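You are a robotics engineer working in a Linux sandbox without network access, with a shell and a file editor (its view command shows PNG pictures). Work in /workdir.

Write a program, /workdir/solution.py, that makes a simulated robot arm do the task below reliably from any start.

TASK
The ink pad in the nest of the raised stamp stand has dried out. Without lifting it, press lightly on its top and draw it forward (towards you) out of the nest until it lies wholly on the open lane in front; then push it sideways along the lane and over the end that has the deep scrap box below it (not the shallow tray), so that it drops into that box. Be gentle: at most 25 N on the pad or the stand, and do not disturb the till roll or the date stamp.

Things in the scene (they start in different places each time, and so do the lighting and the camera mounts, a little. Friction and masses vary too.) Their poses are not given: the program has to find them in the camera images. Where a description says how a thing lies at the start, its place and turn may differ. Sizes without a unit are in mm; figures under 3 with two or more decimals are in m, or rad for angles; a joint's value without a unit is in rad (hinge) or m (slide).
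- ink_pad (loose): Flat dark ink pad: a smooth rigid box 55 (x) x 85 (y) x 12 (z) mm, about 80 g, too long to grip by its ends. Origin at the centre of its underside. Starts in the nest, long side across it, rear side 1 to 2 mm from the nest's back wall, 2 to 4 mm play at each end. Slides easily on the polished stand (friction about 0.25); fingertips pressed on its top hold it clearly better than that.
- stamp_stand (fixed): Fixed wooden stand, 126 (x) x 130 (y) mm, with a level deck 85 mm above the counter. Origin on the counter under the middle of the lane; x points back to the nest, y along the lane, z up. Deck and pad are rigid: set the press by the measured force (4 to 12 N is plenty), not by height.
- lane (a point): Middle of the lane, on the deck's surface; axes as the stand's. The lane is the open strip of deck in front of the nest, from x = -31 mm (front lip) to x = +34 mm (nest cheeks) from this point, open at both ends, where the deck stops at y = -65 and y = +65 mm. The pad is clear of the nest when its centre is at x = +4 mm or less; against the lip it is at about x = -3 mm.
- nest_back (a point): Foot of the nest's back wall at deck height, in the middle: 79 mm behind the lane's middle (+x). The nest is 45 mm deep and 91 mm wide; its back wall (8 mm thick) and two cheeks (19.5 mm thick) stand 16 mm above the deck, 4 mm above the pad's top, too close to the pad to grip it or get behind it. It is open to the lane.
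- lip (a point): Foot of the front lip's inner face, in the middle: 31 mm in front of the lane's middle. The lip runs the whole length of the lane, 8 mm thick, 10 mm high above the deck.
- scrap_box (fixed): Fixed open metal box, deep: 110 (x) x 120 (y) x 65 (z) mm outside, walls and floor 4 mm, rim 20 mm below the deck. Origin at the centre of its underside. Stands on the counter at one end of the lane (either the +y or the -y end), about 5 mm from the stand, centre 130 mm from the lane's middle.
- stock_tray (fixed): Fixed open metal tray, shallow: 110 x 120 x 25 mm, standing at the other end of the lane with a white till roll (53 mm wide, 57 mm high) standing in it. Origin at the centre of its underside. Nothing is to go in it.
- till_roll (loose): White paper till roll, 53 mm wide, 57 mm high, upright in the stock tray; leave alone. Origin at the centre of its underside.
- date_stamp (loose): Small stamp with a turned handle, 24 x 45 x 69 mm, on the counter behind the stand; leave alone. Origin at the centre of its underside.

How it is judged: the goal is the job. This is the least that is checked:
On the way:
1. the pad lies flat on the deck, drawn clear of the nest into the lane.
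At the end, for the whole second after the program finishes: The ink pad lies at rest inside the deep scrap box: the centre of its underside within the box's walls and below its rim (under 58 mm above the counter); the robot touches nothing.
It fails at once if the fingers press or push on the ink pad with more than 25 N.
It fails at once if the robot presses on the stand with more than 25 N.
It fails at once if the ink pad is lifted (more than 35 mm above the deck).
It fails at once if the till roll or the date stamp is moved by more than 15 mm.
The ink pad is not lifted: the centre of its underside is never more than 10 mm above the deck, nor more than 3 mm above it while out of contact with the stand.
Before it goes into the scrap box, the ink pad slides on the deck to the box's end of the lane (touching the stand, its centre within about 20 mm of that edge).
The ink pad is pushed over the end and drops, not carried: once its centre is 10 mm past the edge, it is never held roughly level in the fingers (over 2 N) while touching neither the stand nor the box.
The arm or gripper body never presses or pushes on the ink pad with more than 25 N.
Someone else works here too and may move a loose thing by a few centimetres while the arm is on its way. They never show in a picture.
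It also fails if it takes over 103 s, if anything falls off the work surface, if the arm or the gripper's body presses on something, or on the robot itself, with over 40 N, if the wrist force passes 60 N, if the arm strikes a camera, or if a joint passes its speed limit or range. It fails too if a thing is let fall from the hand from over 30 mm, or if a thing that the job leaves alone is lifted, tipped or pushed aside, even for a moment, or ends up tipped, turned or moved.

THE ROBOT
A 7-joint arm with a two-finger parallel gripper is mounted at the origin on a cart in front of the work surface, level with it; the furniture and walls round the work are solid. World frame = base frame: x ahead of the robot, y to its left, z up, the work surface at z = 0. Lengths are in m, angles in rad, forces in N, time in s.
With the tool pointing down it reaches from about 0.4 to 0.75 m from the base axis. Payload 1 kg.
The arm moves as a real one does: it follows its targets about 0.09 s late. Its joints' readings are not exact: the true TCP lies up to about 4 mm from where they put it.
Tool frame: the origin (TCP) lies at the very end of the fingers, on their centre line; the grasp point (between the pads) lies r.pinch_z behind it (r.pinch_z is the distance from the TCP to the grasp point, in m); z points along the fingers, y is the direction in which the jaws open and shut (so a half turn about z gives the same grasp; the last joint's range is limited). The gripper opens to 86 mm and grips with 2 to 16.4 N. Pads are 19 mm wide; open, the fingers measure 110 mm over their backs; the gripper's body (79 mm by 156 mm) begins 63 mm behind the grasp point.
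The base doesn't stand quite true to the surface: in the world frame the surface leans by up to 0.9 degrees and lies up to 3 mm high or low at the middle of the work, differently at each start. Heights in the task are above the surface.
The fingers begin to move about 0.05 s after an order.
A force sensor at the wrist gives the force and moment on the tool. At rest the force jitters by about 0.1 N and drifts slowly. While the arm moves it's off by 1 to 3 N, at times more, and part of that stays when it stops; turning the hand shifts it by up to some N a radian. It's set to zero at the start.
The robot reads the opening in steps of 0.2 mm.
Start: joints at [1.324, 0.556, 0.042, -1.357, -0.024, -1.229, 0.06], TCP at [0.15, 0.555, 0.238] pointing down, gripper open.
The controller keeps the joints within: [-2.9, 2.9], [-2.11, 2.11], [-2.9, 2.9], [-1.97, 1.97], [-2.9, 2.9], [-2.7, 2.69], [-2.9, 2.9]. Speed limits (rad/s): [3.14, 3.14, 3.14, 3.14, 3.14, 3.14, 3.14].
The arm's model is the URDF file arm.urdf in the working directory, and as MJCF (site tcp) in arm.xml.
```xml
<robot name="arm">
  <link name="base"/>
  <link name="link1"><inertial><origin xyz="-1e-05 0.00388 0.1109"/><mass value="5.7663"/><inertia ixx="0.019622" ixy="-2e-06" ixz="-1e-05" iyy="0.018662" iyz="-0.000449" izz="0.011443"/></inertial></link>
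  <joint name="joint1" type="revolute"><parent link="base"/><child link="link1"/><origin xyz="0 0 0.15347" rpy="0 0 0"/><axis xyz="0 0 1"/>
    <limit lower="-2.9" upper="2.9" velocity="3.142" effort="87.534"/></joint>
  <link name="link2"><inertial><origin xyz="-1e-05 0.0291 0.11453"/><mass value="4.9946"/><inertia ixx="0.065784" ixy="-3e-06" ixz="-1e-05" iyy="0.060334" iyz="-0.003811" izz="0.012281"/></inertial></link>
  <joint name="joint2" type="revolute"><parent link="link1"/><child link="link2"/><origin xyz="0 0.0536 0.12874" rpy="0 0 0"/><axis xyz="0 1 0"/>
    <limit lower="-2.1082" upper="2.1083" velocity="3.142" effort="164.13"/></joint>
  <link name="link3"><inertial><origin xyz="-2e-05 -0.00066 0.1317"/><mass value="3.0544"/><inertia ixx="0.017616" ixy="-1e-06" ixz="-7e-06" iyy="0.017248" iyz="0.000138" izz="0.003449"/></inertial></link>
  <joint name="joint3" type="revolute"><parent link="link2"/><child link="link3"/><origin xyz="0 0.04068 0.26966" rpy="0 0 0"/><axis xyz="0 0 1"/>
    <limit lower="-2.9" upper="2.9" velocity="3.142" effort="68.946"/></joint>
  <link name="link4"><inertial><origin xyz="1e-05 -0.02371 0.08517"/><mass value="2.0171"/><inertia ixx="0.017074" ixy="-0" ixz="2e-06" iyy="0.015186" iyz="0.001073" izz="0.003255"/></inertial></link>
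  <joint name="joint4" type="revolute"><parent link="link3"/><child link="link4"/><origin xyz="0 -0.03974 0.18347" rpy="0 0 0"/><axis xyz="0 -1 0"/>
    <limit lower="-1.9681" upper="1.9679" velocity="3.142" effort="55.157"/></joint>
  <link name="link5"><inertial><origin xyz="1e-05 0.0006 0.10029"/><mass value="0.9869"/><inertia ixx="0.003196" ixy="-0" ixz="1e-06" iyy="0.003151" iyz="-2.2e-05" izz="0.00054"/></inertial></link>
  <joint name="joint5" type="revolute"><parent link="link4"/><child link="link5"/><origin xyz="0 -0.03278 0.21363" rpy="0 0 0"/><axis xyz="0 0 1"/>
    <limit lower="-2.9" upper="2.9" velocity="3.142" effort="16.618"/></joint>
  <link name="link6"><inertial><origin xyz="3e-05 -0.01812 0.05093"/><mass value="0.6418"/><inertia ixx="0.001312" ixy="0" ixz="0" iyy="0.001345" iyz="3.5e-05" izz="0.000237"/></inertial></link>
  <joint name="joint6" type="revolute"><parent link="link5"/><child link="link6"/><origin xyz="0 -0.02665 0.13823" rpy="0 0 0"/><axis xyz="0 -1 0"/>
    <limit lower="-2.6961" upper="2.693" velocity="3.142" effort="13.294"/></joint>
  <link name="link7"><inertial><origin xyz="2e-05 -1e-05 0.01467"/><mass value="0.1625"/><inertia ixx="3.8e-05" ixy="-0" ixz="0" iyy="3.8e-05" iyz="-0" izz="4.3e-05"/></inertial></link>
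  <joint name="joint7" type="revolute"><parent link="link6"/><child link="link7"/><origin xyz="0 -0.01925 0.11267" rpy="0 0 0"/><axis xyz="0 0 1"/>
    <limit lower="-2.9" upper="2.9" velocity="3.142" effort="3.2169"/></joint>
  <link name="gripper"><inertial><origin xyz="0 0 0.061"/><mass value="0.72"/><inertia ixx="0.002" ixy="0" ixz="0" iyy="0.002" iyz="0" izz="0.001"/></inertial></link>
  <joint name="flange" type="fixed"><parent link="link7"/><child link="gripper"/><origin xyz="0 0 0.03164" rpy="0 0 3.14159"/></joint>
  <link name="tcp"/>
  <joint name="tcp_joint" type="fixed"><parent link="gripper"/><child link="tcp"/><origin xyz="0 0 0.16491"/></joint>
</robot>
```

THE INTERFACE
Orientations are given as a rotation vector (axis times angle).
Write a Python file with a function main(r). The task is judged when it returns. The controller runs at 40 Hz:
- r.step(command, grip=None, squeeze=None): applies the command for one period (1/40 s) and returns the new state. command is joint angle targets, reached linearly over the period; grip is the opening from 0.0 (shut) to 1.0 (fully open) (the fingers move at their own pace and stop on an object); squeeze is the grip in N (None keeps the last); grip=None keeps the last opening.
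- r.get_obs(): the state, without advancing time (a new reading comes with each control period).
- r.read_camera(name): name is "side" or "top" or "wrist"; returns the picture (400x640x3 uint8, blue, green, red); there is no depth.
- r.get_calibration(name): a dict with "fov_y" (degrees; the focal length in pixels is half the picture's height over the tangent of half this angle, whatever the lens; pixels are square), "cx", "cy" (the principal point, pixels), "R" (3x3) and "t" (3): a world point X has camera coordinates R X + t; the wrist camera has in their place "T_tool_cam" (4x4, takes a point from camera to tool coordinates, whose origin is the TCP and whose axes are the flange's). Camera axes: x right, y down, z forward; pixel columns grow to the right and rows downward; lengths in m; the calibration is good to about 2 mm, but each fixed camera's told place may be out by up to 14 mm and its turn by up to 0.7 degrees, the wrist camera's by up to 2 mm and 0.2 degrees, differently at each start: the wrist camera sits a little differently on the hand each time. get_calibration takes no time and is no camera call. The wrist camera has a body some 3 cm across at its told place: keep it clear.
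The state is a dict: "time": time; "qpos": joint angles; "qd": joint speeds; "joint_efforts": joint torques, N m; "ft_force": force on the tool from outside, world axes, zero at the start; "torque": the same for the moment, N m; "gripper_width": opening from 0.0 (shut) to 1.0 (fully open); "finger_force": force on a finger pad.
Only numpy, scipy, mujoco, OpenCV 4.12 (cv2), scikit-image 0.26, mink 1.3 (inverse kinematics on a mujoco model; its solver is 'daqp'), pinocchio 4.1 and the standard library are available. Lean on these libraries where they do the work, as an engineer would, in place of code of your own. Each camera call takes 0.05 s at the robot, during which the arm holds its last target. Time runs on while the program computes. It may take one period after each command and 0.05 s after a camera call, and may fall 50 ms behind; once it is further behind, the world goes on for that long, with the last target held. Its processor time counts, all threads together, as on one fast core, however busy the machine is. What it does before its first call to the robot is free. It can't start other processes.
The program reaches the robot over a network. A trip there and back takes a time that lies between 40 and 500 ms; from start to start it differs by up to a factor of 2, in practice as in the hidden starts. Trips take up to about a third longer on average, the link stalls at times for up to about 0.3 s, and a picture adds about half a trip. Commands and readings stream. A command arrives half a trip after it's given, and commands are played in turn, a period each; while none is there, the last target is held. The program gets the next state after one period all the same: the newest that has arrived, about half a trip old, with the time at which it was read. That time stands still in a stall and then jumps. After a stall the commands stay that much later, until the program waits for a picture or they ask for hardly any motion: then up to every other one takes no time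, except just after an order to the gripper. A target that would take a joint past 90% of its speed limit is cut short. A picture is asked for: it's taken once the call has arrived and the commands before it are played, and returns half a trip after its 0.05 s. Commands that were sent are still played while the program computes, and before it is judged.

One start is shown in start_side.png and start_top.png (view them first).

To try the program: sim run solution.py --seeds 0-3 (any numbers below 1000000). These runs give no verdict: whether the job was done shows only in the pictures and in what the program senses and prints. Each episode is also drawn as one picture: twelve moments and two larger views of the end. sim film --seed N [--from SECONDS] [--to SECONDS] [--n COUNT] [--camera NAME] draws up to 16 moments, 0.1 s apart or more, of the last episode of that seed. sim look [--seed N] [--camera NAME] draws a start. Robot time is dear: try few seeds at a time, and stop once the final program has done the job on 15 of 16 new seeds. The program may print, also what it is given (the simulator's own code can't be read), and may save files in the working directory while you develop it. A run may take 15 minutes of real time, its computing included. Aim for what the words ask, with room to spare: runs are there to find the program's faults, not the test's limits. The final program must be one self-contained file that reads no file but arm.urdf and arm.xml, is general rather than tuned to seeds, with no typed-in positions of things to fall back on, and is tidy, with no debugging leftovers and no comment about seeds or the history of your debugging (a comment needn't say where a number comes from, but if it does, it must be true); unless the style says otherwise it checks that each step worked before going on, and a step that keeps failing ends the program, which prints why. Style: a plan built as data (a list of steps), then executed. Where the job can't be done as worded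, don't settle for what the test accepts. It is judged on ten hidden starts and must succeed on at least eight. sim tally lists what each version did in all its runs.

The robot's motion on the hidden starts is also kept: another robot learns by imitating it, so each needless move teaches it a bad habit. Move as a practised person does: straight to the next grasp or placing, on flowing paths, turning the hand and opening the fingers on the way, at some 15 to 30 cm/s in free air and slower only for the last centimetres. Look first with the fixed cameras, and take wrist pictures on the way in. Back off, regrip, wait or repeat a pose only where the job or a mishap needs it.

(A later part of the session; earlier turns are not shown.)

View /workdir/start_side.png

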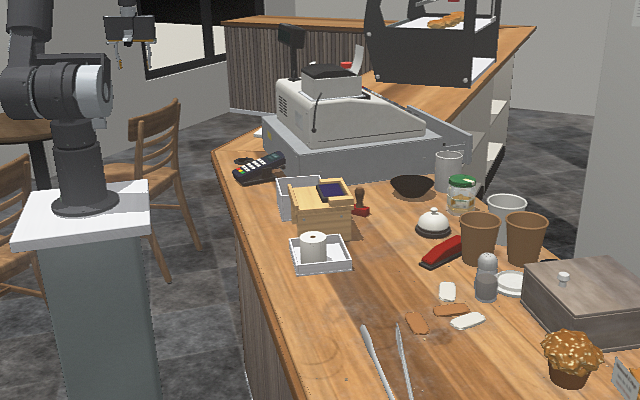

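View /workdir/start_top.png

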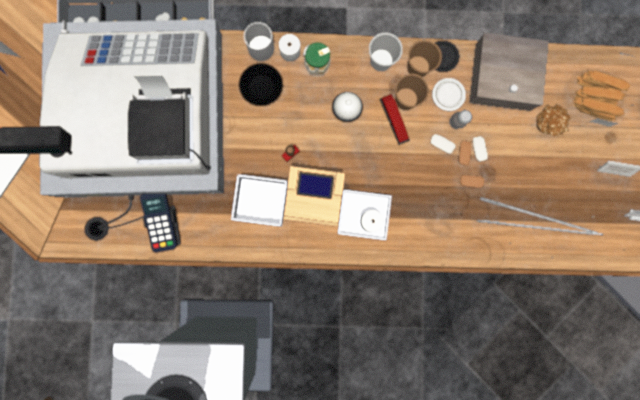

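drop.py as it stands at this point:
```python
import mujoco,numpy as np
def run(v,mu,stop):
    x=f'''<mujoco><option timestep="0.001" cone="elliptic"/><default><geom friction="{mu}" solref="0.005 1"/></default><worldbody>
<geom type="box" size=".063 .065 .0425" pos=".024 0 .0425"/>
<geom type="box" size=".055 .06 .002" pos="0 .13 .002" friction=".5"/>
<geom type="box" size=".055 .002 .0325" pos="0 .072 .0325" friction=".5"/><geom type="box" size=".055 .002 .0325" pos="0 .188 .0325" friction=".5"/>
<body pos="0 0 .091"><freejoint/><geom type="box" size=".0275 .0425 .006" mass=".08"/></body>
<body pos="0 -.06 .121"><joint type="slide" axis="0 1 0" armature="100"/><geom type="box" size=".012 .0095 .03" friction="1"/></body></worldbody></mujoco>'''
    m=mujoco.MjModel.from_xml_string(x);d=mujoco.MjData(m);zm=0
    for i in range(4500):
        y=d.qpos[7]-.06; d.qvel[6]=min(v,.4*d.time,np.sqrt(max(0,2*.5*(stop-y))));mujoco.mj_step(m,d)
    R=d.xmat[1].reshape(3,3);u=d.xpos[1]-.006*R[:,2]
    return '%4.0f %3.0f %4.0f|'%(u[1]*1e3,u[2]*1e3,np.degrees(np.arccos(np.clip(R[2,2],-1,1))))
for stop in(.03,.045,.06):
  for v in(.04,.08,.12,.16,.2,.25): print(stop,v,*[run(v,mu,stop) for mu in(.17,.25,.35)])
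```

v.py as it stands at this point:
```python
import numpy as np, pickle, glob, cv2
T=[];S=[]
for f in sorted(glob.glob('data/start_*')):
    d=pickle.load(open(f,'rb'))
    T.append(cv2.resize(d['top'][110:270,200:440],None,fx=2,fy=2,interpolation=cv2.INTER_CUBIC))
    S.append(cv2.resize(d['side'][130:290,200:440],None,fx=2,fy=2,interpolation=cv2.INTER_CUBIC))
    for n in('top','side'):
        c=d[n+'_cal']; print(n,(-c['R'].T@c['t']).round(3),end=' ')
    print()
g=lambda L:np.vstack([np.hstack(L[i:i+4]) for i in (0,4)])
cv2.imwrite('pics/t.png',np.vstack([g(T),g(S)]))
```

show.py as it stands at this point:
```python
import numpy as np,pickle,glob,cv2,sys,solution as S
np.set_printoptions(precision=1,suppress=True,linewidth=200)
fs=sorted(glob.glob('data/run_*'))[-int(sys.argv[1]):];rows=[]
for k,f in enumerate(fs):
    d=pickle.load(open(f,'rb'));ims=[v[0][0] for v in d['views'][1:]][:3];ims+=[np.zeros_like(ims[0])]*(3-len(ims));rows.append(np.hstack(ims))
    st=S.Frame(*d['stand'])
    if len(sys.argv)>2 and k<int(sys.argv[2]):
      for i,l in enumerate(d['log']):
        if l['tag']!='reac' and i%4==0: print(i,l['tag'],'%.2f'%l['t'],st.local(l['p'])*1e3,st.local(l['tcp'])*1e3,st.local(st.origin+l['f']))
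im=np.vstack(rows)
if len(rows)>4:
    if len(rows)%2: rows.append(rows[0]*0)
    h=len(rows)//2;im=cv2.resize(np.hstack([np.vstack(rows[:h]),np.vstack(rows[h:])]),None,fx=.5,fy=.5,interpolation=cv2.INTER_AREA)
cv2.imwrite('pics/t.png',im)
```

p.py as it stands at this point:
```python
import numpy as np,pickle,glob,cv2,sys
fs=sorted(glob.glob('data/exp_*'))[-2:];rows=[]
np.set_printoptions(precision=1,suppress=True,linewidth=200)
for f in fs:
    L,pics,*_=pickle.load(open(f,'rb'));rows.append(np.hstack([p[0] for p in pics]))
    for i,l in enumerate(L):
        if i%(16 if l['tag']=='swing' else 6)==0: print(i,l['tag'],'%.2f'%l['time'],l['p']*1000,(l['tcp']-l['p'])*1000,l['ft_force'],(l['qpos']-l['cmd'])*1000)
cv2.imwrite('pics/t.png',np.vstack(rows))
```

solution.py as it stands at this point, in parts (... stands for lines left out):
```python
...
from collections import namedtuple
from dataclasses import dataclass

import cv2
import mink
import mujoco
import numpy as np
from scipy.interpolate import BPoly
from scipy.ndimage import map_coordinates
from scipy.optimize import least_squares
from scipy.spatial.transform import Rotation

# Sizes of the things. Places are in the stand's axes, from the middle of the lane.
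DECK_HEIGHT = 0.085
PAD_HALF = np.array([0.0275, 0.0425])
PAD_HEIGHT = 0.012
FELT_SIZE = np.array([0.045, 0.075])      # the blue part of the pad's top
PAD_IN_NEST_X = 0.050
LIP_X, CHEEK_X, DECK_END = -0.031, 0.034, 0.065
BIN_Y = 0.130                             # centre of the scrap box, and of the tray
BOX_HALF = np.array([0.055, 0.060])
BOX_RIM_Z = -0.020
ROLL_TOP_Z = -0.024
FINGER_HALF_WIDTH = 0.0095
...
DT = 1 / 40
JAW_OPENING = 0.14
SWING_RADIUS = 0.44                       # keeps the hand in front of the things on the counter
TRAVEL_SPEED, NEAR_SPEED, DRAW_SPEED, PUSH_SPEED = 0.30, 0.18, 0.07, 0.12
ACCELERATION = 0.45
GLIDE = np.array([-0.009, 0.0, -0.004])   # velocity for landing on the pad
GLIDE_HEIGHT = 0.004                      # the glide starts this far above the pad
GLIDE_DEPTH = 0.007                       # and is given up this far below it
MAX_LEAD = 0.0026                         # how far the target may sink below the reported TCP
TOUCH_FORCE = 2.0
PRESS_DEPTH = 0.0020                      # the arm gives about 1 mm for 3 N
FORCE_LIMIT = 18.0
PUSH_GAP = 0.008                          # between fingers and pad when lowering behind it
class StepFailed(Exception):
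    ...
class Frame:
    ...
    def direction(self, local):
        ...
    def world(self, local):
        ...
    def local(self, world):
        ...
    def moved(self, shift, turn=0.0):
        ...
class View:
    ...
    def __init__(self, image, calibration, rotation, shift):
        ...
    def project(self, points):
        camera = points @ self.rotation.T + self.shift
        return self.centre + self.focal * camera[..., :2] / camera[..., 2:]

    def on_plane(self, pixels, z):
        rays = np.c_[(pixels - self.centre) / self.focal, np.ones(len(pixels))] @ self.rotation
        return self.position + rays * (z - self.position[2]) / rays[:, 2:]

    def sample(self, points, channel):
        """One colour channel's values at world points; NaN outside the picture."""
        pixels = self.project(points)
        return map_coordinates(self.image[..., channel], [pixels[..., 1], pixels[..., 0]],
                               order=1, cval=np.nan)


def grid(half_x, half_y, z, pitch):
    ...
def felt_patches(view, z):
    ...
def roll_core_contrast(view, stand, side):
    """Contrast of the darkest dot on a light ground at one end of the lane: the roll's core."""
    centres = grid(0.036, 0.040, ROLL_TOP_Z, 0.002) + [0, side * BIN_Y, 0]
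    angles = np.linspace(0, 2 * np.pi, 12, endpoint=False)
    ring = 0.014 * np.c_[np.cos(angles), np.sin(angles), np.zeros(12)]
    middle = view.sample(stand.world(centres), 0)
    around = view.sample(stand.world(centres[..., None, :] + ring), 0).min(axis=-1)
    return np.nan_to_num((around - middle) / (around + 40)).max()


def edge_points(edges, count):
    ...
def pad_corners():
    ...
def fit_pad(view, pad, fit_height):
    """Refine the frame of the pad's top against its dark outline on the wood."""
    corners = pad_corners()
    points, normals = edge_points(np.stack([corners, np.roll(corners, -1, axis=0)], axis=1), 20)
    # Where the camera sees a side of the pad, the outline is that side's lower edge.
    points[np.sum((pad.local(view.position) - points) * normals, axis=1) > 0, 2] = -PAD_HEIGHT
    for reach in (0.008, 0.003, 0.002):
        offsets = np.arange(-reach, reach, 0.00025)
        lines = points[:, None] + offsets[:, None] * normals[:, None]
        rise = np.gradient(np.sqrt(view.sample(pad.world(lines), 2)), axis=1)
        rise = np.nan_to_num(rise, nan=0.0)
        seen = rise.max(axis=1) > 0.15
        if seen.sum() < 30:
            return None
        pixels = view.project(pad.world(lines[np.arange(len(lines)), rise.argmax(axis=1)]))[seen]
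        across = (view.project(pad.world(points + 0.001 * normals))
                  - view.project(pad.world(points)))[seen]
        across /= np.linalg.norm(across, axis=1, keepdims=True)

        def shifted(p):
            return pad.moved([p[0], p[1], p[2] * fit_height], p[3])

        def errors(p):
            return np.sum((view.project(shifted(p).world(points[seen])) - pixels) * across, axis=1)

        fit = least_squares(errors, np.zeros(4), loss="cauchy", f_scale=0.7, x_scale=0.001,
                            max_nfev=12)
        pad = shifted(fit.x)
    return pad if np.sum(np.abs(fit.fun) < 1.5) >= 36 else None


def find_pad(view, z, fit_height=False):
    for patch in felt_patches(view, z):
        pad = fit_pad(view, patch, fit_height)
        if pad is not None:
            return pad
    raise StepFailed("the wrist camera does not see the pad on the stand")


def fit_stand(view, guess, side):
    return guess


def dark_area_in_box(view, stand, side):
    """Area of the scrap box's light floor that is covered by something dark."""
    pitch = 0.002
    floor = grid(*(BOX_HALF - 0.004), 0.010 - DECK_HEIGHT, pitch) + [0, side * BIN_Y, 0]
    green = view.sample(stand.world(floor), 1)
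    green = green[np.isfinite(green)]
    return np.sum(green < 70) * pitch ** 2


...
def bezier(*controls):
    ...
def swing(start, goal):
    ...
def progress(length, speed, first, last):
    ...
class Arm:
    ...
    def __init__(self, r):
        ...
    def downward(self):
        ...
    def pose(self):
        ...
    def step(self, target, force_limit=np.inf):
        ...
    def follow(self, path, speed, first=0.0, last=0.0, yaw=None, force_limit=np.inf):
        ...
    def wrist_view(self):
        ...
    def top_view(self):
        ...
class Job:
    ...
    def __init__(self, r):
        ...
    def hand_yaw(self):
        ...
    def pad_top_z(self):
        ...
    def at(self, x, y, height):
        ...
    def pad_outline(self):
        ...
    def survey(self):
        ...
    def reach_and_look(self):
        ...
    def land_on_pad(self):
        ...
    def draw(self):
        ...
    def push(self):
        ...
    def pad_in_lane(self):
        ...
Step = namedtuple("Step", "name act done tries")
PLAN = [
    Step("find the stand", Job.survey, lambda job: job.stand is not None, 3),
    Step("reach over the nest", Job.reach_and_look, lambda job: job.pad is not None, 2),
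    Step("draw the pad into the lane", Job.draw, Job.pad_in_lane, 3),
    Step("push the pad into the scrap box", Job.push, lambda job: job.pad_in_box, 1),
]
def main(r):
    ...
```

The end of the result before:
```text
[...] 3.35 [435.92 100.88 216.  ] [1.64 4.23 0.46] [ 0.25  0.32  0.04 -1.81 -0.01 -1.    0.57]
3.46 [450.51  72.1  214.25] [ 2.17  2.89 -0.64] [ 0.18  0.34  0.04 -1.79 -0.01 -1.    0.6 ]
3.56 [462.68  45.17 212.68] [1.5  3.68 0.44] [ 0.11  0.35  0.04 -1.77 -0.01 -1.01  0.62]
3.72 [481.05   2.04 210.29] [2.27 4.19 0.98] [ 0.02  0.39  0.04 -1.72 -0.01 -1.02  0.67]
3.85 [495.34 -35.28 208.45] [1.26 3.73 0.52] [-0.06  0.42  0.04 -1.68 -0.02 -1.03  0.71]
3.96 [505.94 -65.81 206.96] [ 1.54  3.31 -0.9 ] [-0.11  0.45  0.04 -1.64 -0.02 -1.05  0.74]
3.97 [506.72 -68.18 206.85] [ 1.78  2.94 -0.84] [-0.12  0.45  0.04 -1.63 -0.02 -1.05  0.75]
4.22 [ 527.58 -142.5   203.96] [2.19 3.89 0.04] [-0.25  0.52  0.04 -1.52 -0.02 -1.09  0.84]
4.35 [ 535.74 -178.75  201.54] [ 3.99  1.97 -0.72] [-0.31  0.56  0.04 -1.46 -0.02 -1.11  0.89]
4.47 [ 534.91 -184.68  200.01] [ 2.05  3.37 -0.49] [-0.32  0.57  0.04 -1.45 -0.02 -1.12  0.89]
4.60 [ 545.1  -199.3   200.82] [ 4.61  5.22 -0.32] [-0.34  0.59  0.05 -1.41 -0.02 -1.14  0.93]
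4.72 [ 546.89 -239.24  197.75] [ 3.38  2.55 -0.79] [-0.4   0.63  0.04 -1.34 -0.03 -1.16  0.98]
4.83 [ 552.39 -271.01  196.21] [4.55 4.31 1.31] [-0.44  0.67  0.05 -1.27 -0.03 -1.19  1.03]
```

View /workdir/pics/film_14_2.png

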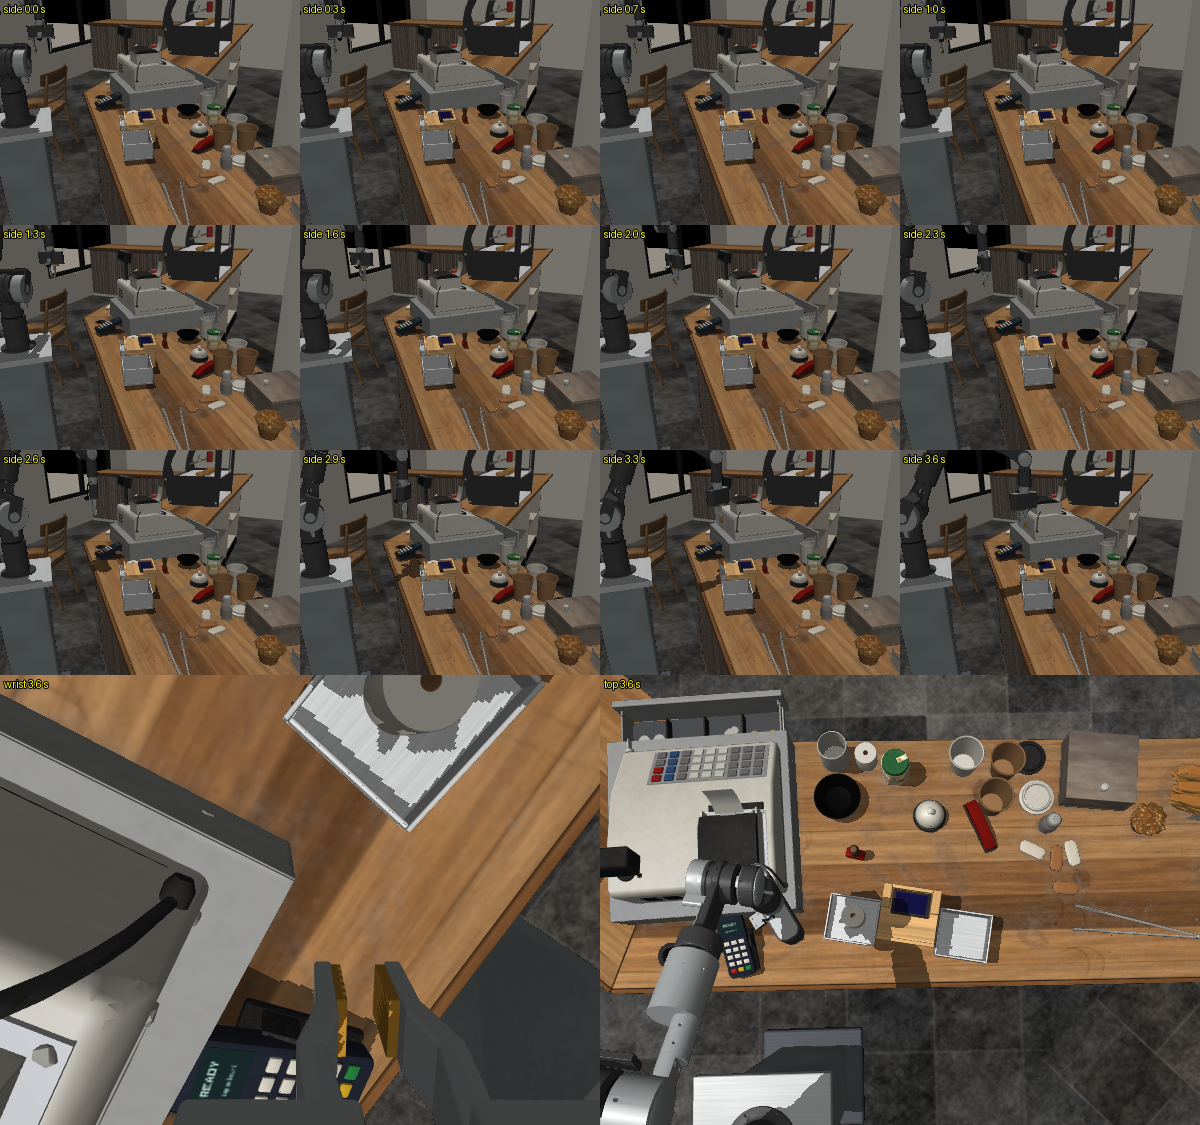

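```bash
cd /workdir; cat > tri.py <<'E'
import pickle,glob,numpy as np,solution as S,cv2
d=pickle.load(open(sorted(glob.glob('data/start_*'))[-1],'rb'))
V={n:S.View(d[n],d[n+'_cal'],d[n+'_cal']['R'],d[n+'_cal']['t']) for n in('top','side')}
def tri(a,b):
    P=[np.array([[v.focal,0,v.centre[0]],[0,v.focal,v.centre[1]],[0,0,1]])@np.c_[v.rotation,v.shift] for v in V.values()]
    X=cv2.triangulatePoints(*P,np.array(a,float)/2,(np.array(b,float)-[0,800])/2).ravel();X=X[:3]/X[3]
    return X.round(3),(V['top'].project(X)*2-a).round(),(V['side'].project(X)*2+[0,800]-b).round()
print('printer near corner',tri((345,322),(632,938)))
print('printer far corner',tri((230,325),(606,922)))
print('display near top',tri((75,322),(588,843)))
print('base corner',tri((415,392),(595,1090)))
print('body corner',tri((375,355),(605,975)))
E
python tri.py; sed -i 's/for k,f in enumerate(fs):/for k,f in enumerate(fs):\n    if len(pickle.load(open(f,"rb"))["views"])<2: continue/' show.py; python show.py 3 3
```

View /workdir/pics/t.png

```text
printer near corner (array([ 0.568, -0.07 ,  0.298]), array([-0.,  2.]), array([ 1., -0.]))
printer far corner (array([0.564, 0.04 , 0.301]), array([-1.,  4.]), array([ 2., -0.]))
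display near top (array([0.559, 0.143, 0.393]), array([ 0., -2.]), array([-1.,  0.]))
base corner (array([ 0.515, -0.105,  0.114]), array([-1.,  3.]), array([ 3., -0.]))
body corner (array([ 0.535, -0.089,  0.257]), array([-2.,  8.]), array([ 6., -0.]))
164 land 5.00 [ 71.3  12.3 112.8] [ 71.7  13.1 113.1] [ 0.   0.1 -0.2]
168 land 5.09 [ 71.4  11.8 110.2] [ 71.7  13.  112.9] [ 0.2 -0.1  0.1]
172 land 5.20 [ 71.6  10.2 101.8] [ 71.7  13.  112.9] [ 0.1 -0.  -0.1]
176 land 5.29 [71.9  7.5 87.3] [ 71.8  13.1 112.8] [ 0.3  0.2 -0.1]
180 land 5.41 [72.   4.7 70.1] [ 71.6  12.7 112.8] [ 0.2 -0.   0.1]
184 land 5.50 [71.2  2.3 52.6] [ 72.   12.3 111.5] [-0.3  0.2  0.2]
188 land 5.60 [68.3  0.6 35.8] [ 74.8   8.7 105.7] [ 0.7 -0.2  1.2]
192 land 5.70 [61.9  0.  24.7] [74.   6.7 90.6] [-0.2  0.7  1. ]
196 land 5.81 [56.7  0.  20.8] [73.1  4.2 70.4] [0. 0. 0.]
200 land 5.90 [55.  0. 20.] [72.5  1.8 54.3] [-0.5  0.3  0.2]
204 land 6.01 [54.1 -0.  19.6] [69.4  0.3 35.6] [-0.1 -0.2 -0.8]
208 land 6.10 [53.2 -0.  19.2] [62.9  0.3 24.2] [ 0.1 -0.2 -0.7]
212 land 6.20 [52.3 -0.  18.8] [57.6 -0.5 19.5] [-0.2 -0.6  0.5]
216 land 6.30 [51.4 -0.  18.4] [55.9 -0.5 17.5] [ 0.3 -0.5  1.9]
220 draw 6.40 [50.1 -0.  17.1] [55.2 -0.1 17.5] [ 1.  -0.   1.9]
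224 draw 6.51 [43.9 -0.1 15.9] [53.6  0.6 17.5] [ 0.7 -0.2  0.7]
228 draw 6.61 [37.1 -0.1 15.7] [52.3  0.7 17.6] [ 0.3 -0.1  0.3]
232 draw 6.71 [30.2 -0.2 15.6] [51.4  0.6 17.6] [0.2 0.1 0. ]
236 draw 6.81 [23.4 -0.2 15.6] [51.1  0.4 17.4] [0.6 0.9 2.9]
240 draw 6.91 [16.5 -0.3 15.5] [48.4  0.1 17.3] [2.5 0.1 4.1]
244 draw 7.00 [ 9.7 -0.4 15.5] [40.4 -0.8 17.2] [1.8 0.  4.7]
248 draw 7.10 [ 3.3 -0.4 15.5] [32.9 -1.3 17. ] [1.9 0.1 5.2]
252 draw 7.20 [ 1.4 -0.5 15.5] [26.1 -1.2 16.9] [ 1.7 -0.1  5.2]
256 draw 7.29 [ 1.4 -0.4 16.4] [19.6 -1.3 16.8] [ 1.3 -0.3  4.9]
260 draw 7.32 [ 1.4  0.5 21.9] [17.9 -1.3 16.8] [ 1.3 -0.1  4.9]
264 draw 7.49 [ 0.8  7.7 31.5] [ 5.7 -1.3 16.6] [ 1.8 -0.1  5.1]
268 draw 7.61 [-0.5 23.2 38.2] [ 1.  -1.5 16.5] [1.2 0.1 5.4]
272 draw 7.70 [-1.9 40.5 39.7] [ 1.  -1.5 16.5] [ 0.8 -0.4  5.3]
276 draw 7.81 [-3.  53.9 37.3] [-1.1  0.5 16.9] [-0.1 -0.6 -0.5]
280 draw 7.91 [-3.5 59.6 33.2] [-3.   1.4 25. ] [-0.3 -1.2  0. ]
284 draw 8.00 [-3.5 60.  31.5] [-3.1 10.2 35.3] [-0.3 -1.4  0.8]
288 draw 8.11 [-3.5 60.  31.5] [-3.2 32.  40.6] [0.6 0.2 1.1]
292 push 8.72 [-3.  59.8 31.4] [-4.3 59.1 33. ] [-0.8  0.4 -0.8]
296 push 8.82 [-1.3 58.9 26.8] [-4.3 59.3 32.3] [-0.7  0.3 -0.5]
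300 push 8.93 [-0.3 57.8 16.8] [-4.1 59.5 31.9] [-0.2  0.1 -0.5]
304 push 9.01 [-0.1 52.6 11.6] [-4.1 59.6 31.7] [-0.2  0.2 -0.6]
308 push 9.12 [-0.1 48.2 11.5] [-4.2 59.7 31.2] [-0.2  0.  -0.2]
312 push 9.22 [-0.1 39.6 11.5] [-3.1 59.6 26.9] [-0.3  0.5 -0.1]
316 push 9.31 [-0.1 27.7 11.5] [-1.2 58.8 19.2] [-0.7 -0.3  0.1]
320 push 9.41 [-0.1 15.7 11.5] [-1.  58.4 10.1] [-0.6  1.1 -1.4]
324 push 9.53 [-0.1  3.8 11.5] [ 0.3 50.4 10.3] [-0.4  0.4  0. ]
328 push 9.62 [-0.1 -8.2 11.5] [ 1.5 42.8 11.5] [-0.2  1.4 -0.2]
332 push 9.72 [ -0.1 -19.7  11.5] [ 0.5 30.1 11.6] [-0.3 -0.  -0.5]
336 push 9.82 [ -0.1 -26.7  11.5] [-0.3 17.4 11.4] [-0.1  0.6 -0.2]
340 push 9.91 [ -0.1 -28.   11.5] [-0.2  6.6 11.3] [-0.   0.5  0.1]
344 push 10.03 [ -0.1 -28.   12.3] [-0.7 -7.8 11.3] [-0.6  0.9 -0.8]
348 push 10.12 [ -0.1 -28.1  17.5] [ -0.6 -18.4  11.3] [-0.6  0.5 -0.5]
352 push 10.22 [ -0.1 -28.8  29. ] [ -0.7 -27.   11. ] [-0.3 -0.5 -0.5]
356 push 10.32 [ -0.1 -31.3  45.1] [ -0.8 -28.6  11. ] [-0.5 -0.3 -0.6]
360 push 10.42 [ -0.1 -36.8  61.1] [ -0.2 -27.5  11.3] [-0.3  0.3 -0.6]
364 push 10.53 [ -0.1 -43.9  72. ] [ -2.1 -26.9  12.5] [-0.6  0.1 -1.5]
368 push 10.61 [ -0.1 -48.8  76.6] [ -2.2 -26.5  20.6] [-0.6  0.  -1.8]
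372 push 10.72 [ -0.1 -50.   77.5] [  0.  -29.9  40. ] [ 0.3  0.5 -0.9]
376 push 10.82 [ -0.1 -50.   77.5] [  0.3 -35.8  58.3] [-0.8  1.2 -0.1]
180 land 5.47 [ 68.7 -17.2 111.6] [ 69.  -16.5 112.4] [ 0.4  0.2 -0.3]
184 land 5.58 [ 69.1 -15.7 106.4] [ 68.8 -17.  112.4] [ 0.4 -0.  -0.1]
188 land 5.67 [ 69.8 -12.6  94.9] [ 68.8 -17.  112.4] [ 0.2 -0.2 -0.3]
192 land 5.78 [70.7 -8.6 78.8] [ 69.  -16.9 112.3] [0.5 0.2 0. ]
196 land 5.88 [71.  -4.9 61.5] [ 68.7 -17.3 112.3] [ 0.1 -0.2  0.1]
200 land 5.97 [69.9 -1.9 44.1] [ 71.1 -18.1 110.7] [ 0.8 -0.2  1.1]
204 land 6.07 [65.4 -0.3 29.3] [ 70.2 -17.2 101.2] [ 0.4 -0.8  1. ]
208 land 6.17 [58.8 -0.  22.1] [ 70.2 -12.5  84.2] [0.4 0.1 0.2]
212 land 6.28 [55.5 -0.  20.2] [71.1 -7.  65.5] [-0.3  1.  -0.2]
216 land 6.35 [54.5  0.  19.8] [70.8 -5.3 53.5] [ 0.6 -0.4 -0.2]
220 land 6.47 [53.6  0.  19.4] [67.  -1.8 32.7] [ 0.7 -0.3 -1. ]
224 land 6.58 [52.7  0.  19. ] [61.   1.1 21.1] [ 0.6 -0.1 -0. ]
228 draw 6.67 [51.9  0.  18.5] [58.7  1.1 18.4] [0.7 0.7 6.7]
232 draw 6.78 [48.   0.1 17. ] [58.3  0.9 18.4] [1.3 0.3 6.4]
236 draw 6.85 [41.1  0.3 16.6] [58.3  0.9 18.4] [2.2 0.7 6.7]
240 draw 6.97 [34.2  0.6 16.5] [57.8  0.8 18.5] [2.1 0.6 7.4]
244 draw 7.08 [27.3  0.8 16.5] [57.2  0.6 18.4] [2.  0.7 8.4]
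248 draw 7.17 [20.4  1.1 16.5] [57.   0.6 18.5] [ 3.3  0.8 11.2]
252 draw 7.28 [13.5  1.4 16.5] [50.1 -0.  18.4] [ 2.9 -0.1 11.7]
256 draw 7.38 [ 7.   1.6 16.5] [42.8 -0.7 18.5] [ 3.2 -0.2 10.7]
260 draw 7.47 [ 5.1  1.7 16.5] [36.  -0.5 18.5] [ 3.2 -0.2 10.5]
264 draw 7.58 [ 5.1  1.7 17.3] [29.1 -0.4 18.5] [ 2.7 -0.2 10.2]
268 draw 7.67 [ 5.   0.8 22.4] [22.7 -0.2 18.4] [ 2.3 -0.1 10.3]
272 draw 7.78 [ 4.1 -5.9 31.8] [15.2 -0.  18.4] [ 2.5  0.1 10.1]
276 draw 7.88 [  2.  -20.6  38.6] [10.9 -0.1 18.4] [ 2.1 -0.1  9.8]
280 draw 7.97 [ -0.4 -37.6  40.7] [10.9 -0.1 18.4] [ 2.3 -0.7  8.4]
284 draw 8.07 [ -2.4 -51.8  38.9] [ 8.1  1.3 18.5] [ 1.7 -0.4  2.3]
288 draw 8.18 [ -3.4 -59.1  34.9] [ 2.2  1.  22.6] [-0.   1.4 -1.3]
292 draw 8.28 [ -3.5 -60.   32.6] [  3.3 -15.8  35.5] [1.1 0.8 0.2]
296 draw 8.38 [ -3.5 -60.   32.5] [  0.8 -35.7  44. ] [ 0.4 -0.5  0.5]
300 push 9.02 [ -3.4 -59.9  32.4] [ -3.  -59.2  32.9] [ 0.1  0.2 -0.1]
304 push 9.11 [ -2.6 -59.5  29.1] [ -4.  -60.4  32.9] [-0.4 -0.   0. ]
308 push 9.21 [ -2.1 -58.9  20.1] [ -3.5 -60.   32.9] [-0.1  0.  -0.1]
312 push 9.31 [ -1.9 -54.7  12.6] [ -3.3 -59.7  32.5] [0.1 0.1 0.2]
316 push 9.42 [ -1.9 -50.2  12.5] [ -4.1 -60.4  32. ] [-0.3 -0.1 -0. ]
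320 push 9.52 [ -1.9 -43.3  12.5] [ -2.  -60.4  30.7] [-0.  -0.   0.4]
324 push 9.62 [ -1.9 -32.   12.5] [ -0.2 -62.8  24.4] [ 0.5 -1.   0.9]
328 push 9.69 [ -1.9 -20.3  12.5] [ -1.5 -61.   16.1] [ 0.3 -1.1  0.1]
332 push 9.82 [-1.9 -8.6 12.5] [ -1.7 -51.    9.6] [-0.3 -0.8  0.3]
336 push 9.92 [-1.9  3.1 12.5] [ -2.9 -44.6   7.4] [-0.4 -0.4 -0.6]
340 push 10.02 [-1.9 14.8 12.5] [ -3.  -34.5   9.3] [-0.5 -0.8  0.3]
344 push 10.10 [-1.9 24.3 12.5] [ -1.1 -23.1  11.2] [-0.1  0.3  0.3]
348 push 10.20 [-1.9 27.9 12.5] [ -1.  -12.5  12.1] [ 0.2 -0.3 -0.3]
352 push 10.32 [-1.9 28.  12.6] [-1.8  0.4 12.4] [-0.6 -0.1 -0.2]
356 push 10.42 [-1.9 28.  15.1] [-1.3 12.6 12.6] [ 0.   0.1 -0.1]
360 push 10.51 [-1.9 28.3 23.4] [-1.4 22.3 12.9] [-0.5 -0.   0. ]
364 push 10.62 [-1.9 29.7 37.7] [-0.9 29.2 12.9] [ 0.1  0.7 -0.3]
368 push 10.72 [-1.9 33.7 54.4] [-1.7 28.3 12.7] [ 0.  -0.3 -0.2]
372 push 10.82 [-1.9 40.4 68.3] [-2.  28.4 13.7] [ 0.1 -0.1 -0.6]
376 push 10.92 [-1.9 46.8 75.8] [-4.4 30.2 18.3] [-0.3  0.3 -0.7]
380 push 11.02 [-1.9 49.7 78.3] [-5.4 29.2 31.3] [-0.4 -0.4 -0.1]
384 push 11.12 [-1.9 50.  78.5] [-3.7 30.5 50.1] [ 0.7 -0.6  0.5]
172 land 5.87 [ 58.6  27.4 106.6] [ 59.2  28.9 106.6] [ 0.2  0.1 -0.3]
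176 land 5.95 [ 59.2  26.2 104.2] [ 58.9  28.4 106.6] [-0.1  0.1 -0.2]
180 land 6.06 [61.2 22.4 96.3] [ 58.6  27.6 106.7] [ 0.2  0.2 -0.3]
184 land 6.15 [64.3 16.4 82.7] [ 58.6  27.6 106.6] [ 0.2  0.3 -0.3]
188 land 6.22 [67.3  9.9 66.4] [ 58.6  27.6 106.7] [ 0.2  0.3 -0.1]
192 land 6.37 [69.   4.5 49.4] [ 58.6  27.5 106.7] [-0.1  0.1 -0.1]
196 land 6.47 [66.9  0.9 33. ] [ 58.5  27.3 106.7] [ 0.   0.1 -0.2]
200 land 6.57 [60.4  0.  23.3] [ 58.9  26.8 105.3] [-0.1  0.6  0.5]
204 land 6.67 [56.   0.  20.5] [61.4 23.3 98.3] [0.2 0.2 0.6]
208 land 6.76 [54.8  0.  19.9] [63.9 17.6 85.7] [-0.3  0.7 -0.2]
212 land 6.86 [53.9  0.  19.5] [66.2 10.8 68. ] [-0.2  0.3 -0.2]
216 land 6.95 [53.   0.  19.1] [68.1  5.4 52. ] [0.3 0.8 0.3]
220 land 7.03 [52.1  0.  18.7] [70.7  0.7 39.7] [ 1.5 -0.5 -0.2]
224 land 7.17 [51.2  0.  18.3] [63.5 -1.3 23.7] [-0.2 -0.1 -0.3]
228 land 7.27 [50.3  0.  17.9] [59.3 -1.7 17.9] [2.1 0.1 2.5]
232 draw 7.36 [47.7 -0.  16.5] [57.2 -1.4 17.9] [ 1.7 -0.1  2. ]
236 draw 7.43 [40.9 -0.2 15.9] [55.5 -0.9 17.9] [0.7 0.  2. ]
240 draw 7.56 [34.  -0.4 15.8] [53.7 -0.3 17.9] [0.7 0.  1.4]
244 draw 7.66 [27.  -0.6 15.8] [52.5 -0.1 18. ] [0.7 0.2 1.3]
248 draw 7.77 [20.1 -0.8 15.8] [51.5 -0.  18. ] [ 0.7 -0.   1.2]
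252 draw 7.86 [13.2 -1.1 15.8] [50.8 -0.  18. ] [0.9 0.3 1.4]
256 draw 7.96 [ 6.6 -1.3 15.8] [50.5 -0.1 17.9] [1.4 1.  4.5]
260 draw 8.07 [ 4.8 -1.3 15.8] [45.6 -0.2 18. ] [ 1.9 -0.   5.2]
264 draw 8.16 [ 4.8 -1.3 16.6] [38.6 -1.3 18. ] [ 2.1 -0.4  5.4]
268 draw 8.27 [ 4.6 -0.4 21.7] [31.1 -1.6 18. ] [1.7 0.3 5.4]
272 draw 8.37 [ 3.8  6.1 31. ] [24.1 -1.8 18.1] [1.4 0.4 5.1]
276 draw 8.46 [ 1.8 20.7 37.9] [17.8 -2.1 18.2] [1.1 0.3 5.2]
280 draw 8.57 [-0.5 37.8 40. ] [10.2 -2.4 18.2] [1.  0.  4.4]
284 draw 8.66 [-2.4 51.9 38.2] [ 5.6 -2.7 18.2] [1.1 0.2 5.3]
288 draw 8.77 [-3.4 59.1 34.2] [ 5.6 -2.7 18.2] [ 1.  -0.4  5.3]
292 draw 8.87 [-3.5 60.  31.9] [ 3.3 -1.6 18.3] [ 0.1 -0.  -0.5]
296 draw 8.96 [-3.5 60.  31.8] [ 0.6 -0.1 23.8] [ 1.  -0.1 -0.9]
300 push 9.88 [-3.4 60.1 31.7] [-3.5 59.7 33.5] [0.  0.3 0. ]
304 push 9.97 [-2.5 60.5 28.4] [-3.8 59.6 32.7] [ 0.1 -0.1 -0. ]
308 push 10.07 [-2.  60.5 19.4] [-3.9 59.4 32.1] [-0.1 -0.  -0.2]
312 push 10.18 [-1.8 56.5 11.9] [-3.8 59.9 31.9] [0.2 0.2 0. ]
316 push 10.29 [-1.8 51.9 11.8] [-4.1 59.3 31.7] [-0.1  0.  -0. ]
320 push 10.39 [-1.8 44.9 11.8] [-3.8 60.  31.7] [ 0.3  0.4 -0.2]
324 push 10.48 [-1.8 33.3 11.8] [-4.1 59.3 31.6] [-0.1  0.   0.2]
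328 push 10.58 [-1.8 21.4 11.8] [-2.3 59.3 29. ] [ 0.2  0.  -0. ]
332 push 10.69 [-1.8  9.5 11.8] [-0.6 59.8 20.9] [-0.  -0.1  0.3]
336 push 10.79 [-1.8 -2.4 11.8] [-1.2 59.7 11.7] [ 0.8  0.2 -1. ]
340 push 10.88 [ -1.8 -14.3  11.8] [-3.5 56.7  8.9] [-0.6  0.4 -0.4]
344 push 10.97 [ -1.8 -24.1  11.8] [-2.3 50.5 10.1] [ 0.4  1.3 -0. ]
348 push 11.09 [ -1.8 -27.8  11.8] [-1.3 36.9 11.2] [0.5 0.8 0.2]
352 push 11.18 [ -1.8 -28.   11.9] [-2.3 23.3 11.3] [ 0.  -0.6 -0.3]
356 push 11.28 [ -1.8 -28.   14.4] [-2.1 12.4 11.4] [0.  0.5 0.4]
360 push 11.39 [ -1.8 -28.3  22.7] [-2.1 -1.6 11.4] [-0.3  0.5 -0.6]
364 push 11.47 [ -1.8 -29.7  37. ] [ -2.3 -11.8  11.4] [ 0.6  1.  -0.4]
368 push 11.59 [ -1.8 -33.7  53.7] [ -2.4 -24.5  11.3] [ 0.1 -0.2 -0.2]
372 push 11.68 [ -1.8 -40.4  67.6] [ -3.1 -29.5  11.2] [ 0.1 -0.4 -0.2]
376 push 11.79 [ -1.8 -46.8  75.2] [ -2.1 -28.   11.6] [0.5 0.5 0. ]
380 push 11.89 [ -1.8 -49.7  77.6] [ -3.2 -28.3  11.9] [-0.2 -0.   0. ]
384 push 11.98 [ -1.8 -50.   77.8] [ -4.9 -28.   15.1] [ 0.2  0.  -1.2]
```

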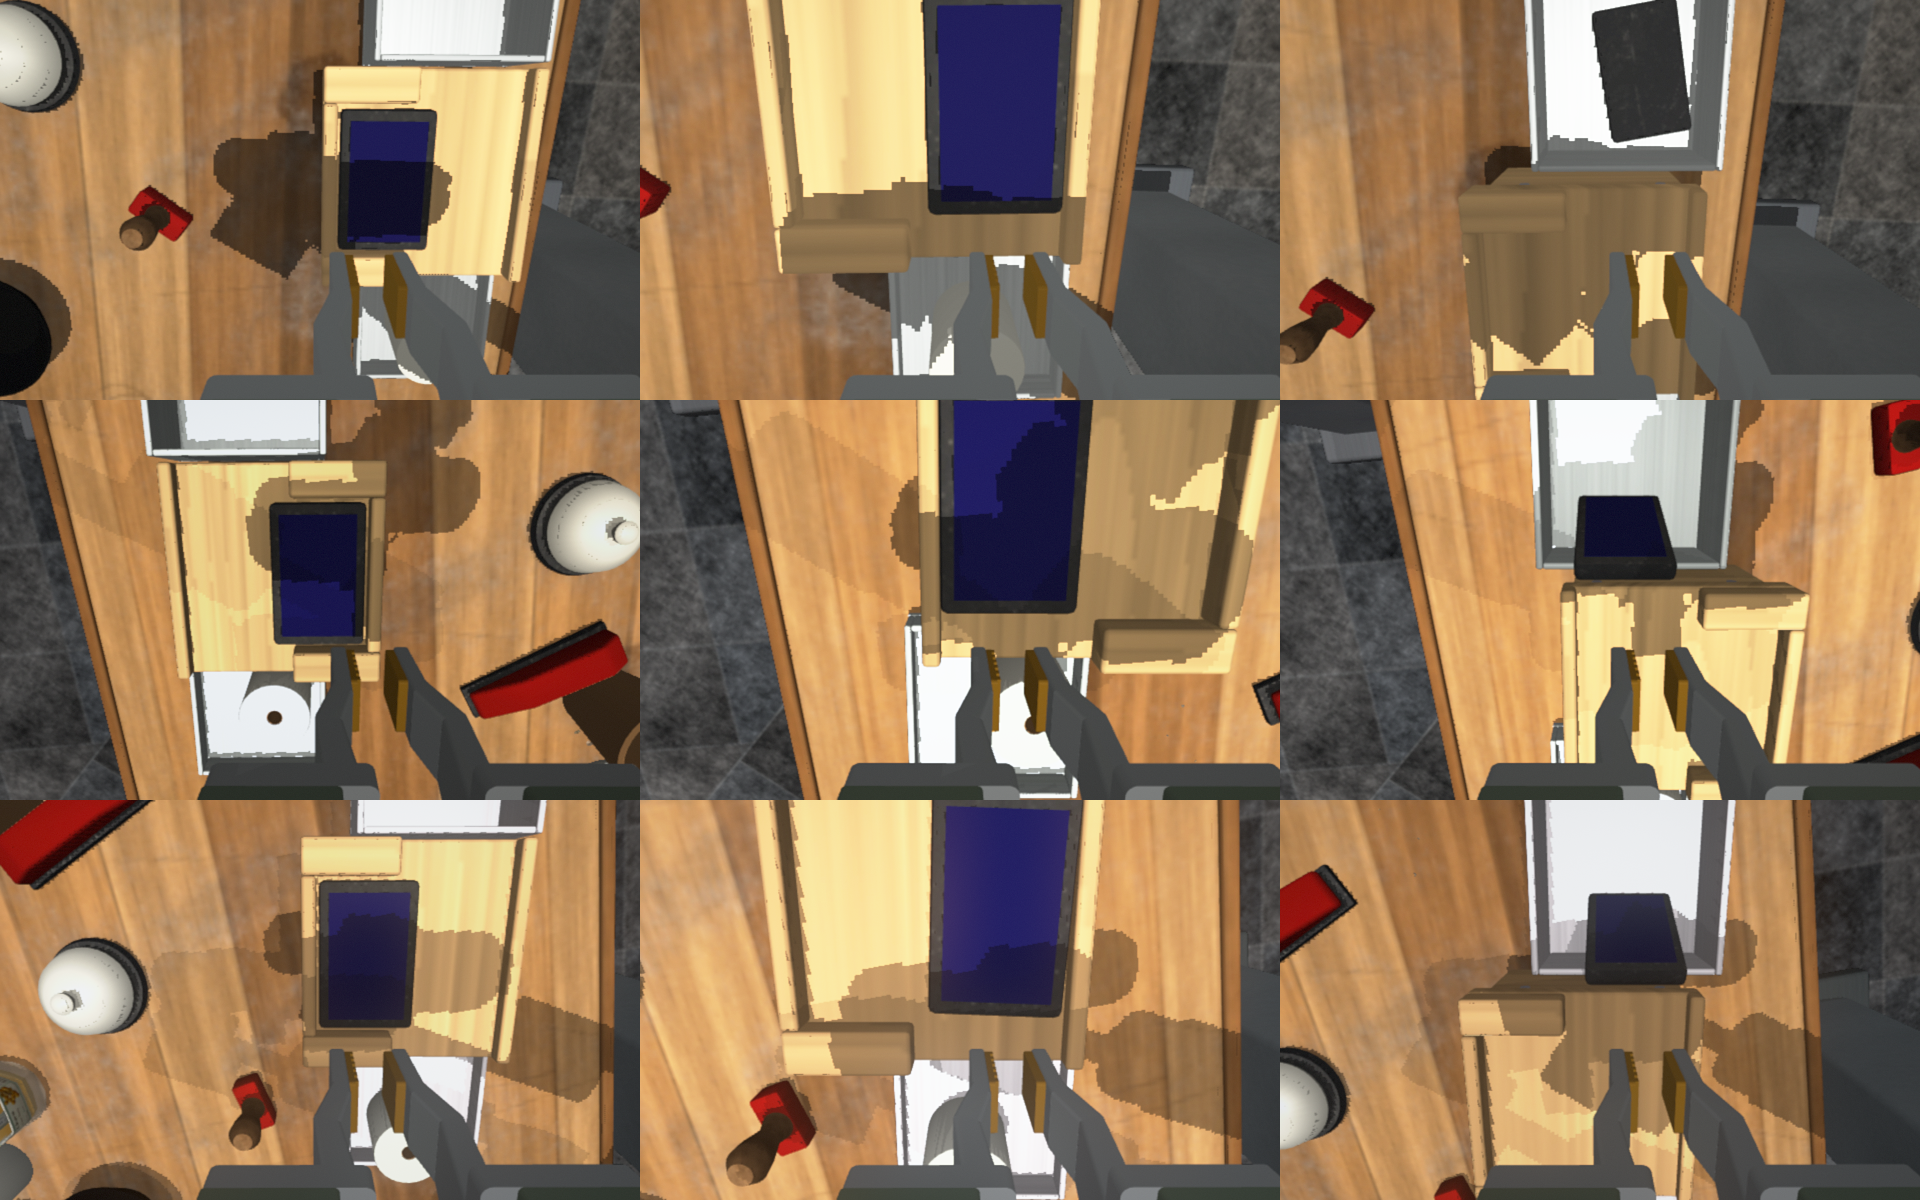

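```bash
cd /workdir; cat > drop.py <<'E'
import mujoco,numpy as np
def run(v,mu,mb,slow_at,stop):
    x=f'''<mujoco><option timestep="0.002" cone="elliptic"/><default><geom friction="{mu}" solref="0.006 1"/></default><worldbody>
<geom type="box" size=".063 .065 .0425" pos=".024 0 .0425"/>
<geom type="box" size=".055 .06 .002" pos="0 .13 .002" friction="{mb}"/>
<geom type="box" size=".055 .002 .0325" pos="0 .072 .0325" friction="{mb}"/><geom type="box" size=".055 .002 .0325" pos="0 .188 .0325" friction="{mb}"/>
<body pos="0 0 .091"><freejoint/><geom type="box" size=".0275 .0425 .006" mass=".08"/></body>
<body pos="0 -.06 .121"><joint type="slide" axis="0 1 0" armature="100"/><geom type="box" size=".012 .0095 .03" friction="1"/></body></worldbody></mujoco>'''
    m=mujoco.MjModel.from_xml_string(x);d=mujoco.MjData(m);zm=0
    for i in range(2200):
        y=d.qpos[7]-.06; d.qvel[6]=min(.12,.4*d.time,np.sqrt(v*v+max(0,.9*(slow_at-y))),np.sqrt(max(0,.9*(stop-y))));mujoco.mj_step(m,d)
    R=d.xmat[1].reshape(3,3);u=d.xpos[1]-.006*R[:,2]
    return '%4.0f|'%(np.degrees(np.arccos(np.clip(R[2,2],-1,1))))
for stop in(.018,.022,.028,.035):
  for v in(.02,.03,.045,.06,.09,.12): print(stop,v,*[run(v,mu,mb,.006,stop) for mu in(.17,.25,.35) for mb in(.3,.5,.9)])
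E
python drop.py
python - <<'E'
s=open('solution.py').read()
s=s.replace('''def fit_stand(view, guess, side):
    return guess
''','''def stand_edges(side):
    """The stand's and the box's clearest edges: those that fix x, and those that fix y."""
    front, back, wall, lip = LIP_X - 0.008, 0.087, 0.016, 0.010
    end, rim, far = side * DECK_END, side * (BIN_Y - BOX_HALF[1]), side * (BIN_Y - 0.030)
    lengthwise = [[(x, -DECK_END, z), (x, DECK_END, z)]
                  for x, z in ((front, lip), (LIP_X, 0), (back, wall))]
    lengthwise += [[(x, rim, BOX_RIM_Z), (x, far, BOX_RIM_Z)] for x in (-BOX_HALF[0], BOX_HALF[0])]
    crosswise = [[(LIP_X, y, 0), (CHEEK_X, y, 0)] for y in (end, -end)]
    crosswise += [[(CHEEK_X, y, wall), (back, y, wall)] for y in (end, -end)]
    crosswise += [[(-BOX_HALF[0], rim, BOX_RIM_Z), (BOX_HALF[0], rim, BOX_RIM_Z)]]
    return lengthwise, crosswise


def edge_match(view, frame, edges, axis, offsets):
    """How well the edges match the picture (0 to 1) when shifted by each offset along an axis."""
    points, _ = edge_points(edges, 14)
    colour = np.log(view.sample(frame.world(points[:, None] + offsets[:, None] * np.eye(3)[axis])) + 10)
    change = np.nan_to_num(np.gradient(colour, axis=1)).reshape(len(edges), 14, -1, 3)
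    strength = np.linalg.norm(np.median(change, axis=1), axis=-1)
    return maximum_filter1d(strength / (strength + 0.08), 3).mean(axis=0)


def fit_stand(view, rough, pad, side):
    """The stand's frame: from the pad if that is still in the nest, else from the stand's edges."""
    edges = stand_edges(side)
    offsets = np.arange(-45, 46) * 0.001
    near = np.abs(offsets) < 0.0025

    def matches(frame):
        return [edge_match(view, frame, edges[axis], axis, offsets) for axis in (0, 1)]

    nested = pad.moved([-PAD_IN_NEST_X, 0, -PAD_HEIGHT])
    rough = Frame(np.r_[rough.origin[:2], nested.origin[2]], rough.yaw)
    fits = []
    for turn in np.radians([-2, 0, 2]):
        frame = rough.moved(np.zeros(3), turn)
        for _ in range(2):
            match = matches(frame)
            frame = frame.moved([offsets[match[0].argmax()], offsets[match[1].argmax()], 0])
        fits.append((np.max(match, axis=1), frame))
    best, frame = max(fits, key=lambda fit: fit[0].sum())
    here = np.array(matches(nested))[:, near].max(axis=1)
    print(best.round(2), here.round(2), (nested.local(frame.origin)*1e3).round(1), np.degrees(frame.yaw-nested.yaw).round(1))
    return nested if here.sum() > 0.85 * best.sum() else frame
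''')
s=s.replace("import map_coordinates","import maximum_filter1d")
a=s.index("    def sample(");b=s.index("def grid(")
s=s[:a]+'''    def sample(self, points):
        """Blue, green and red at an array of world points; NaN outside the picture."""
        pixels = self.project(points).astype(np.float32).reshape(len(points), -1, 2)
        colours = cv2.remap(self.image, pixels, None, cv2.INTER_LINEAR, borderValue=[np.nan] * 3)
        return colours.reshape(points.shape)


'''+s[b:]
s=s.replace("view.sample(stand.world(centres), 0)","view.sample(stand.world(centres))[..., 0]").replace("+ ring), 0).min","+ ring))[..., 0].min").replace("view.sample(pad.world(lines), 2)","view.sample(pad.world(lines))[..., 2]").replace("view.sample(stand.world(floor), 1)","view.sample(stand.world(floor))[..., 1]")
open('solution.py','w').write(s)
E
cat > t3.py <<'E'
import pickle,glob,time,numpy as np,solution as S
rng=np.random.default_rng(0)
def test(v,side):
    p=S.find_pad(v,.097,True);n=p.moved([-.05,0,-.012])
    for k in range(3):
        t=time.time();S.fit_stand(v,n.moved([*rng.uniform(-.025,.025,2),0],rng.uniform(-.02,.02)),p,side)
    print('   moved pad:',end=' ');S.fit_stand(v,n,p.moved([-.025,0,0]),side);print(round(time.time()-t,3))
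for f in sorted(glob.glob('data/exp_*')):
    im,c,o=pickle.load(open(f,'rb'))[1][0];test(S.View(im,c,c['R'],c['t']),-1)
for f in sorted(glob.glob('data/run_*')):
    d=pickle.load(open(f,'rb'))
    if len(d['views'])>1: test(S.View(*d['views'][1][0]),d['side'])
d=pickle.load(open('data/run_1799216488986.pkl','rb'));print([l['f'][2].round(1) for l in d['log'][205:225]])
E
python t3.py
```

```text
0.018 0.02  180|  180|  180|  180|  180|  180|  180|  180|  180|
0.018 0.03  180|  180|  180|  180|  180|  180|  180|  180|  180|
0.018 0.045  180|  180|  180|  180|  180|  180|  180|  180|  180|
0.018 0.06  180|  180|  180|  180|  180|  180|  180|  180|  180|
0.018 0.09  180|  180|  180|  180|  180|  180|  180|  180|  180|
0.018 0.12  180|  180|  180|  180|  180|  180|  180|  180|  180|
0.022 0.02  180|  180|  180|  180|  180|  180|  180|  180|  180|
0.022 0.03  180|  180|  180|  180|  180|  180|  180|  180|  180|
0.022 0.045  180|  180|  180|  180|  180|  180|  180|  180|  180|
0.022 0.06  180|  180|  180|  180|  180|  180|  180|  180|  180|
0.022 0.09  180|  180|  180|  180|  180|  180|  180|  180|  180|
0.022 0.12  180|  180|  180|  180|  180|  180|  180|  180|  180|
0.028 0.02  180|  180|  180|  180|  180|  180|  180|  180|  180|
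0.028 0.03  180|  180|  180|  180|  180|  180|  180|  180|  180|
0.028 0.045  180|  180|  169|  180|  180|  180|  180|  180|  180|
0.028 0.06  180|  180|  163|  180|  180|  180|  180|  180|  180|
0.028 0.09  180|  180|  163|  180|  180|  180|  180|  180|  180|
0.028 0.12  180|  180|  159|  180|  180|  180|  180|  180|  180|
0.035 0.02  180|  180|  180|  180|  180|  180|  180|  180|  180|
0.035 0.03  180|  180|  180|  180|  180|  180|  180|  180|  180|
0.035 0.045  180|  180|  169|  180|  180|  180|  180|  180|  170|
0.035 0.06  180|  180|  163|  180|  180|  180|   65|   65|   65|
0.035 0.09  180|  180|  173|  180|  180|  167|  180|  180|  162|
0.035 0.12   62|   62|   62|   63|   63|   63|   65|   65|   65|
[0.82 0.73] [0.82 0.74] [-0.3  0.4  0. ] 0.9
[0.81 0.73] [0.82 0.74] [0.1 0.1 0. ] 0.9
[0.81 0.73] [0.82 0.74] [-0.6  0.5  0. ] 0.1
   moved pad: [0.82 0.74] [0.14 0.53] [25.  1.  0.] 0.0
0.064
[0.75 0.55] [0.75 0.63] [-1.  -0.6  0. ] 0.9
[0.76 0.62] [0.75 0.63] [-0.3 -0.5  0. ] 0.5
[0.73 0.52] [0.75 0.63] [-0.2 -4.8  0. ] 0.1
   moved pad: [0.74 0.63] [0.22 0.47] [25.  1.  0.] 0.0
0.067
[0.86 0.72] [0.87 0.7 ] [ 1.1 -0.1  0. ] -1.1
[0.87 0.7 ] [0.87 0.7 ] [ 0.3 -1.4  0. ] 0.3
[0.87 0.72] [0.87 0.7 ] [0.9 0.3 0. ] -0.9
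   moved pad: [0.87 0.7 ] [0.27 0.58] [25. -1.  0.] 0.0
0.047
[0.83 0.76] [0.84 0.74] [0.1 0.1 0. ] 0.3
[0.85 0.82] [0.84 0.74] [-0.5 -0.4  0. ] -0.8
[0.85 0.74] [0.84 0.74] [ 0.1 -0.6  0. ] -0.4
   moved pad: [0.84 0.8 ] [0.18 0.76] [24. -0.  0.] 0.0
0.095
[0.83 0.72] [0.83 0.72] [-1.4  1.5  0. ] 1.0
[0.84 0.73] [0.83 0.72] [-1.1  0.5  0. ] -0.4
[0.83 0.74] [0.83 0.72] [-1.2  0.9  0. ] -0.2
   moved pad: [0.83 0.74] [0.1  0.67] [24.  0.  0.] 0.0
0.049
[np.float64(-0.3), np.float64(-0.3), np.float64(-1.3), np.float64(-0.7), np.float64(-0.9), np.float64(-0.4), np.float64(0.4), np.float64(0.5), np.float64(-0.0), np.float64(14.6), np.float64(0.8), np.float64(1.9), np.float64(4.3), np.float64(1.8), np.float64(0.9), np.float64(1.9), np.float64(1.3), np.float64(1.6), np.float64(0.7), np.float64(0.7)]
```

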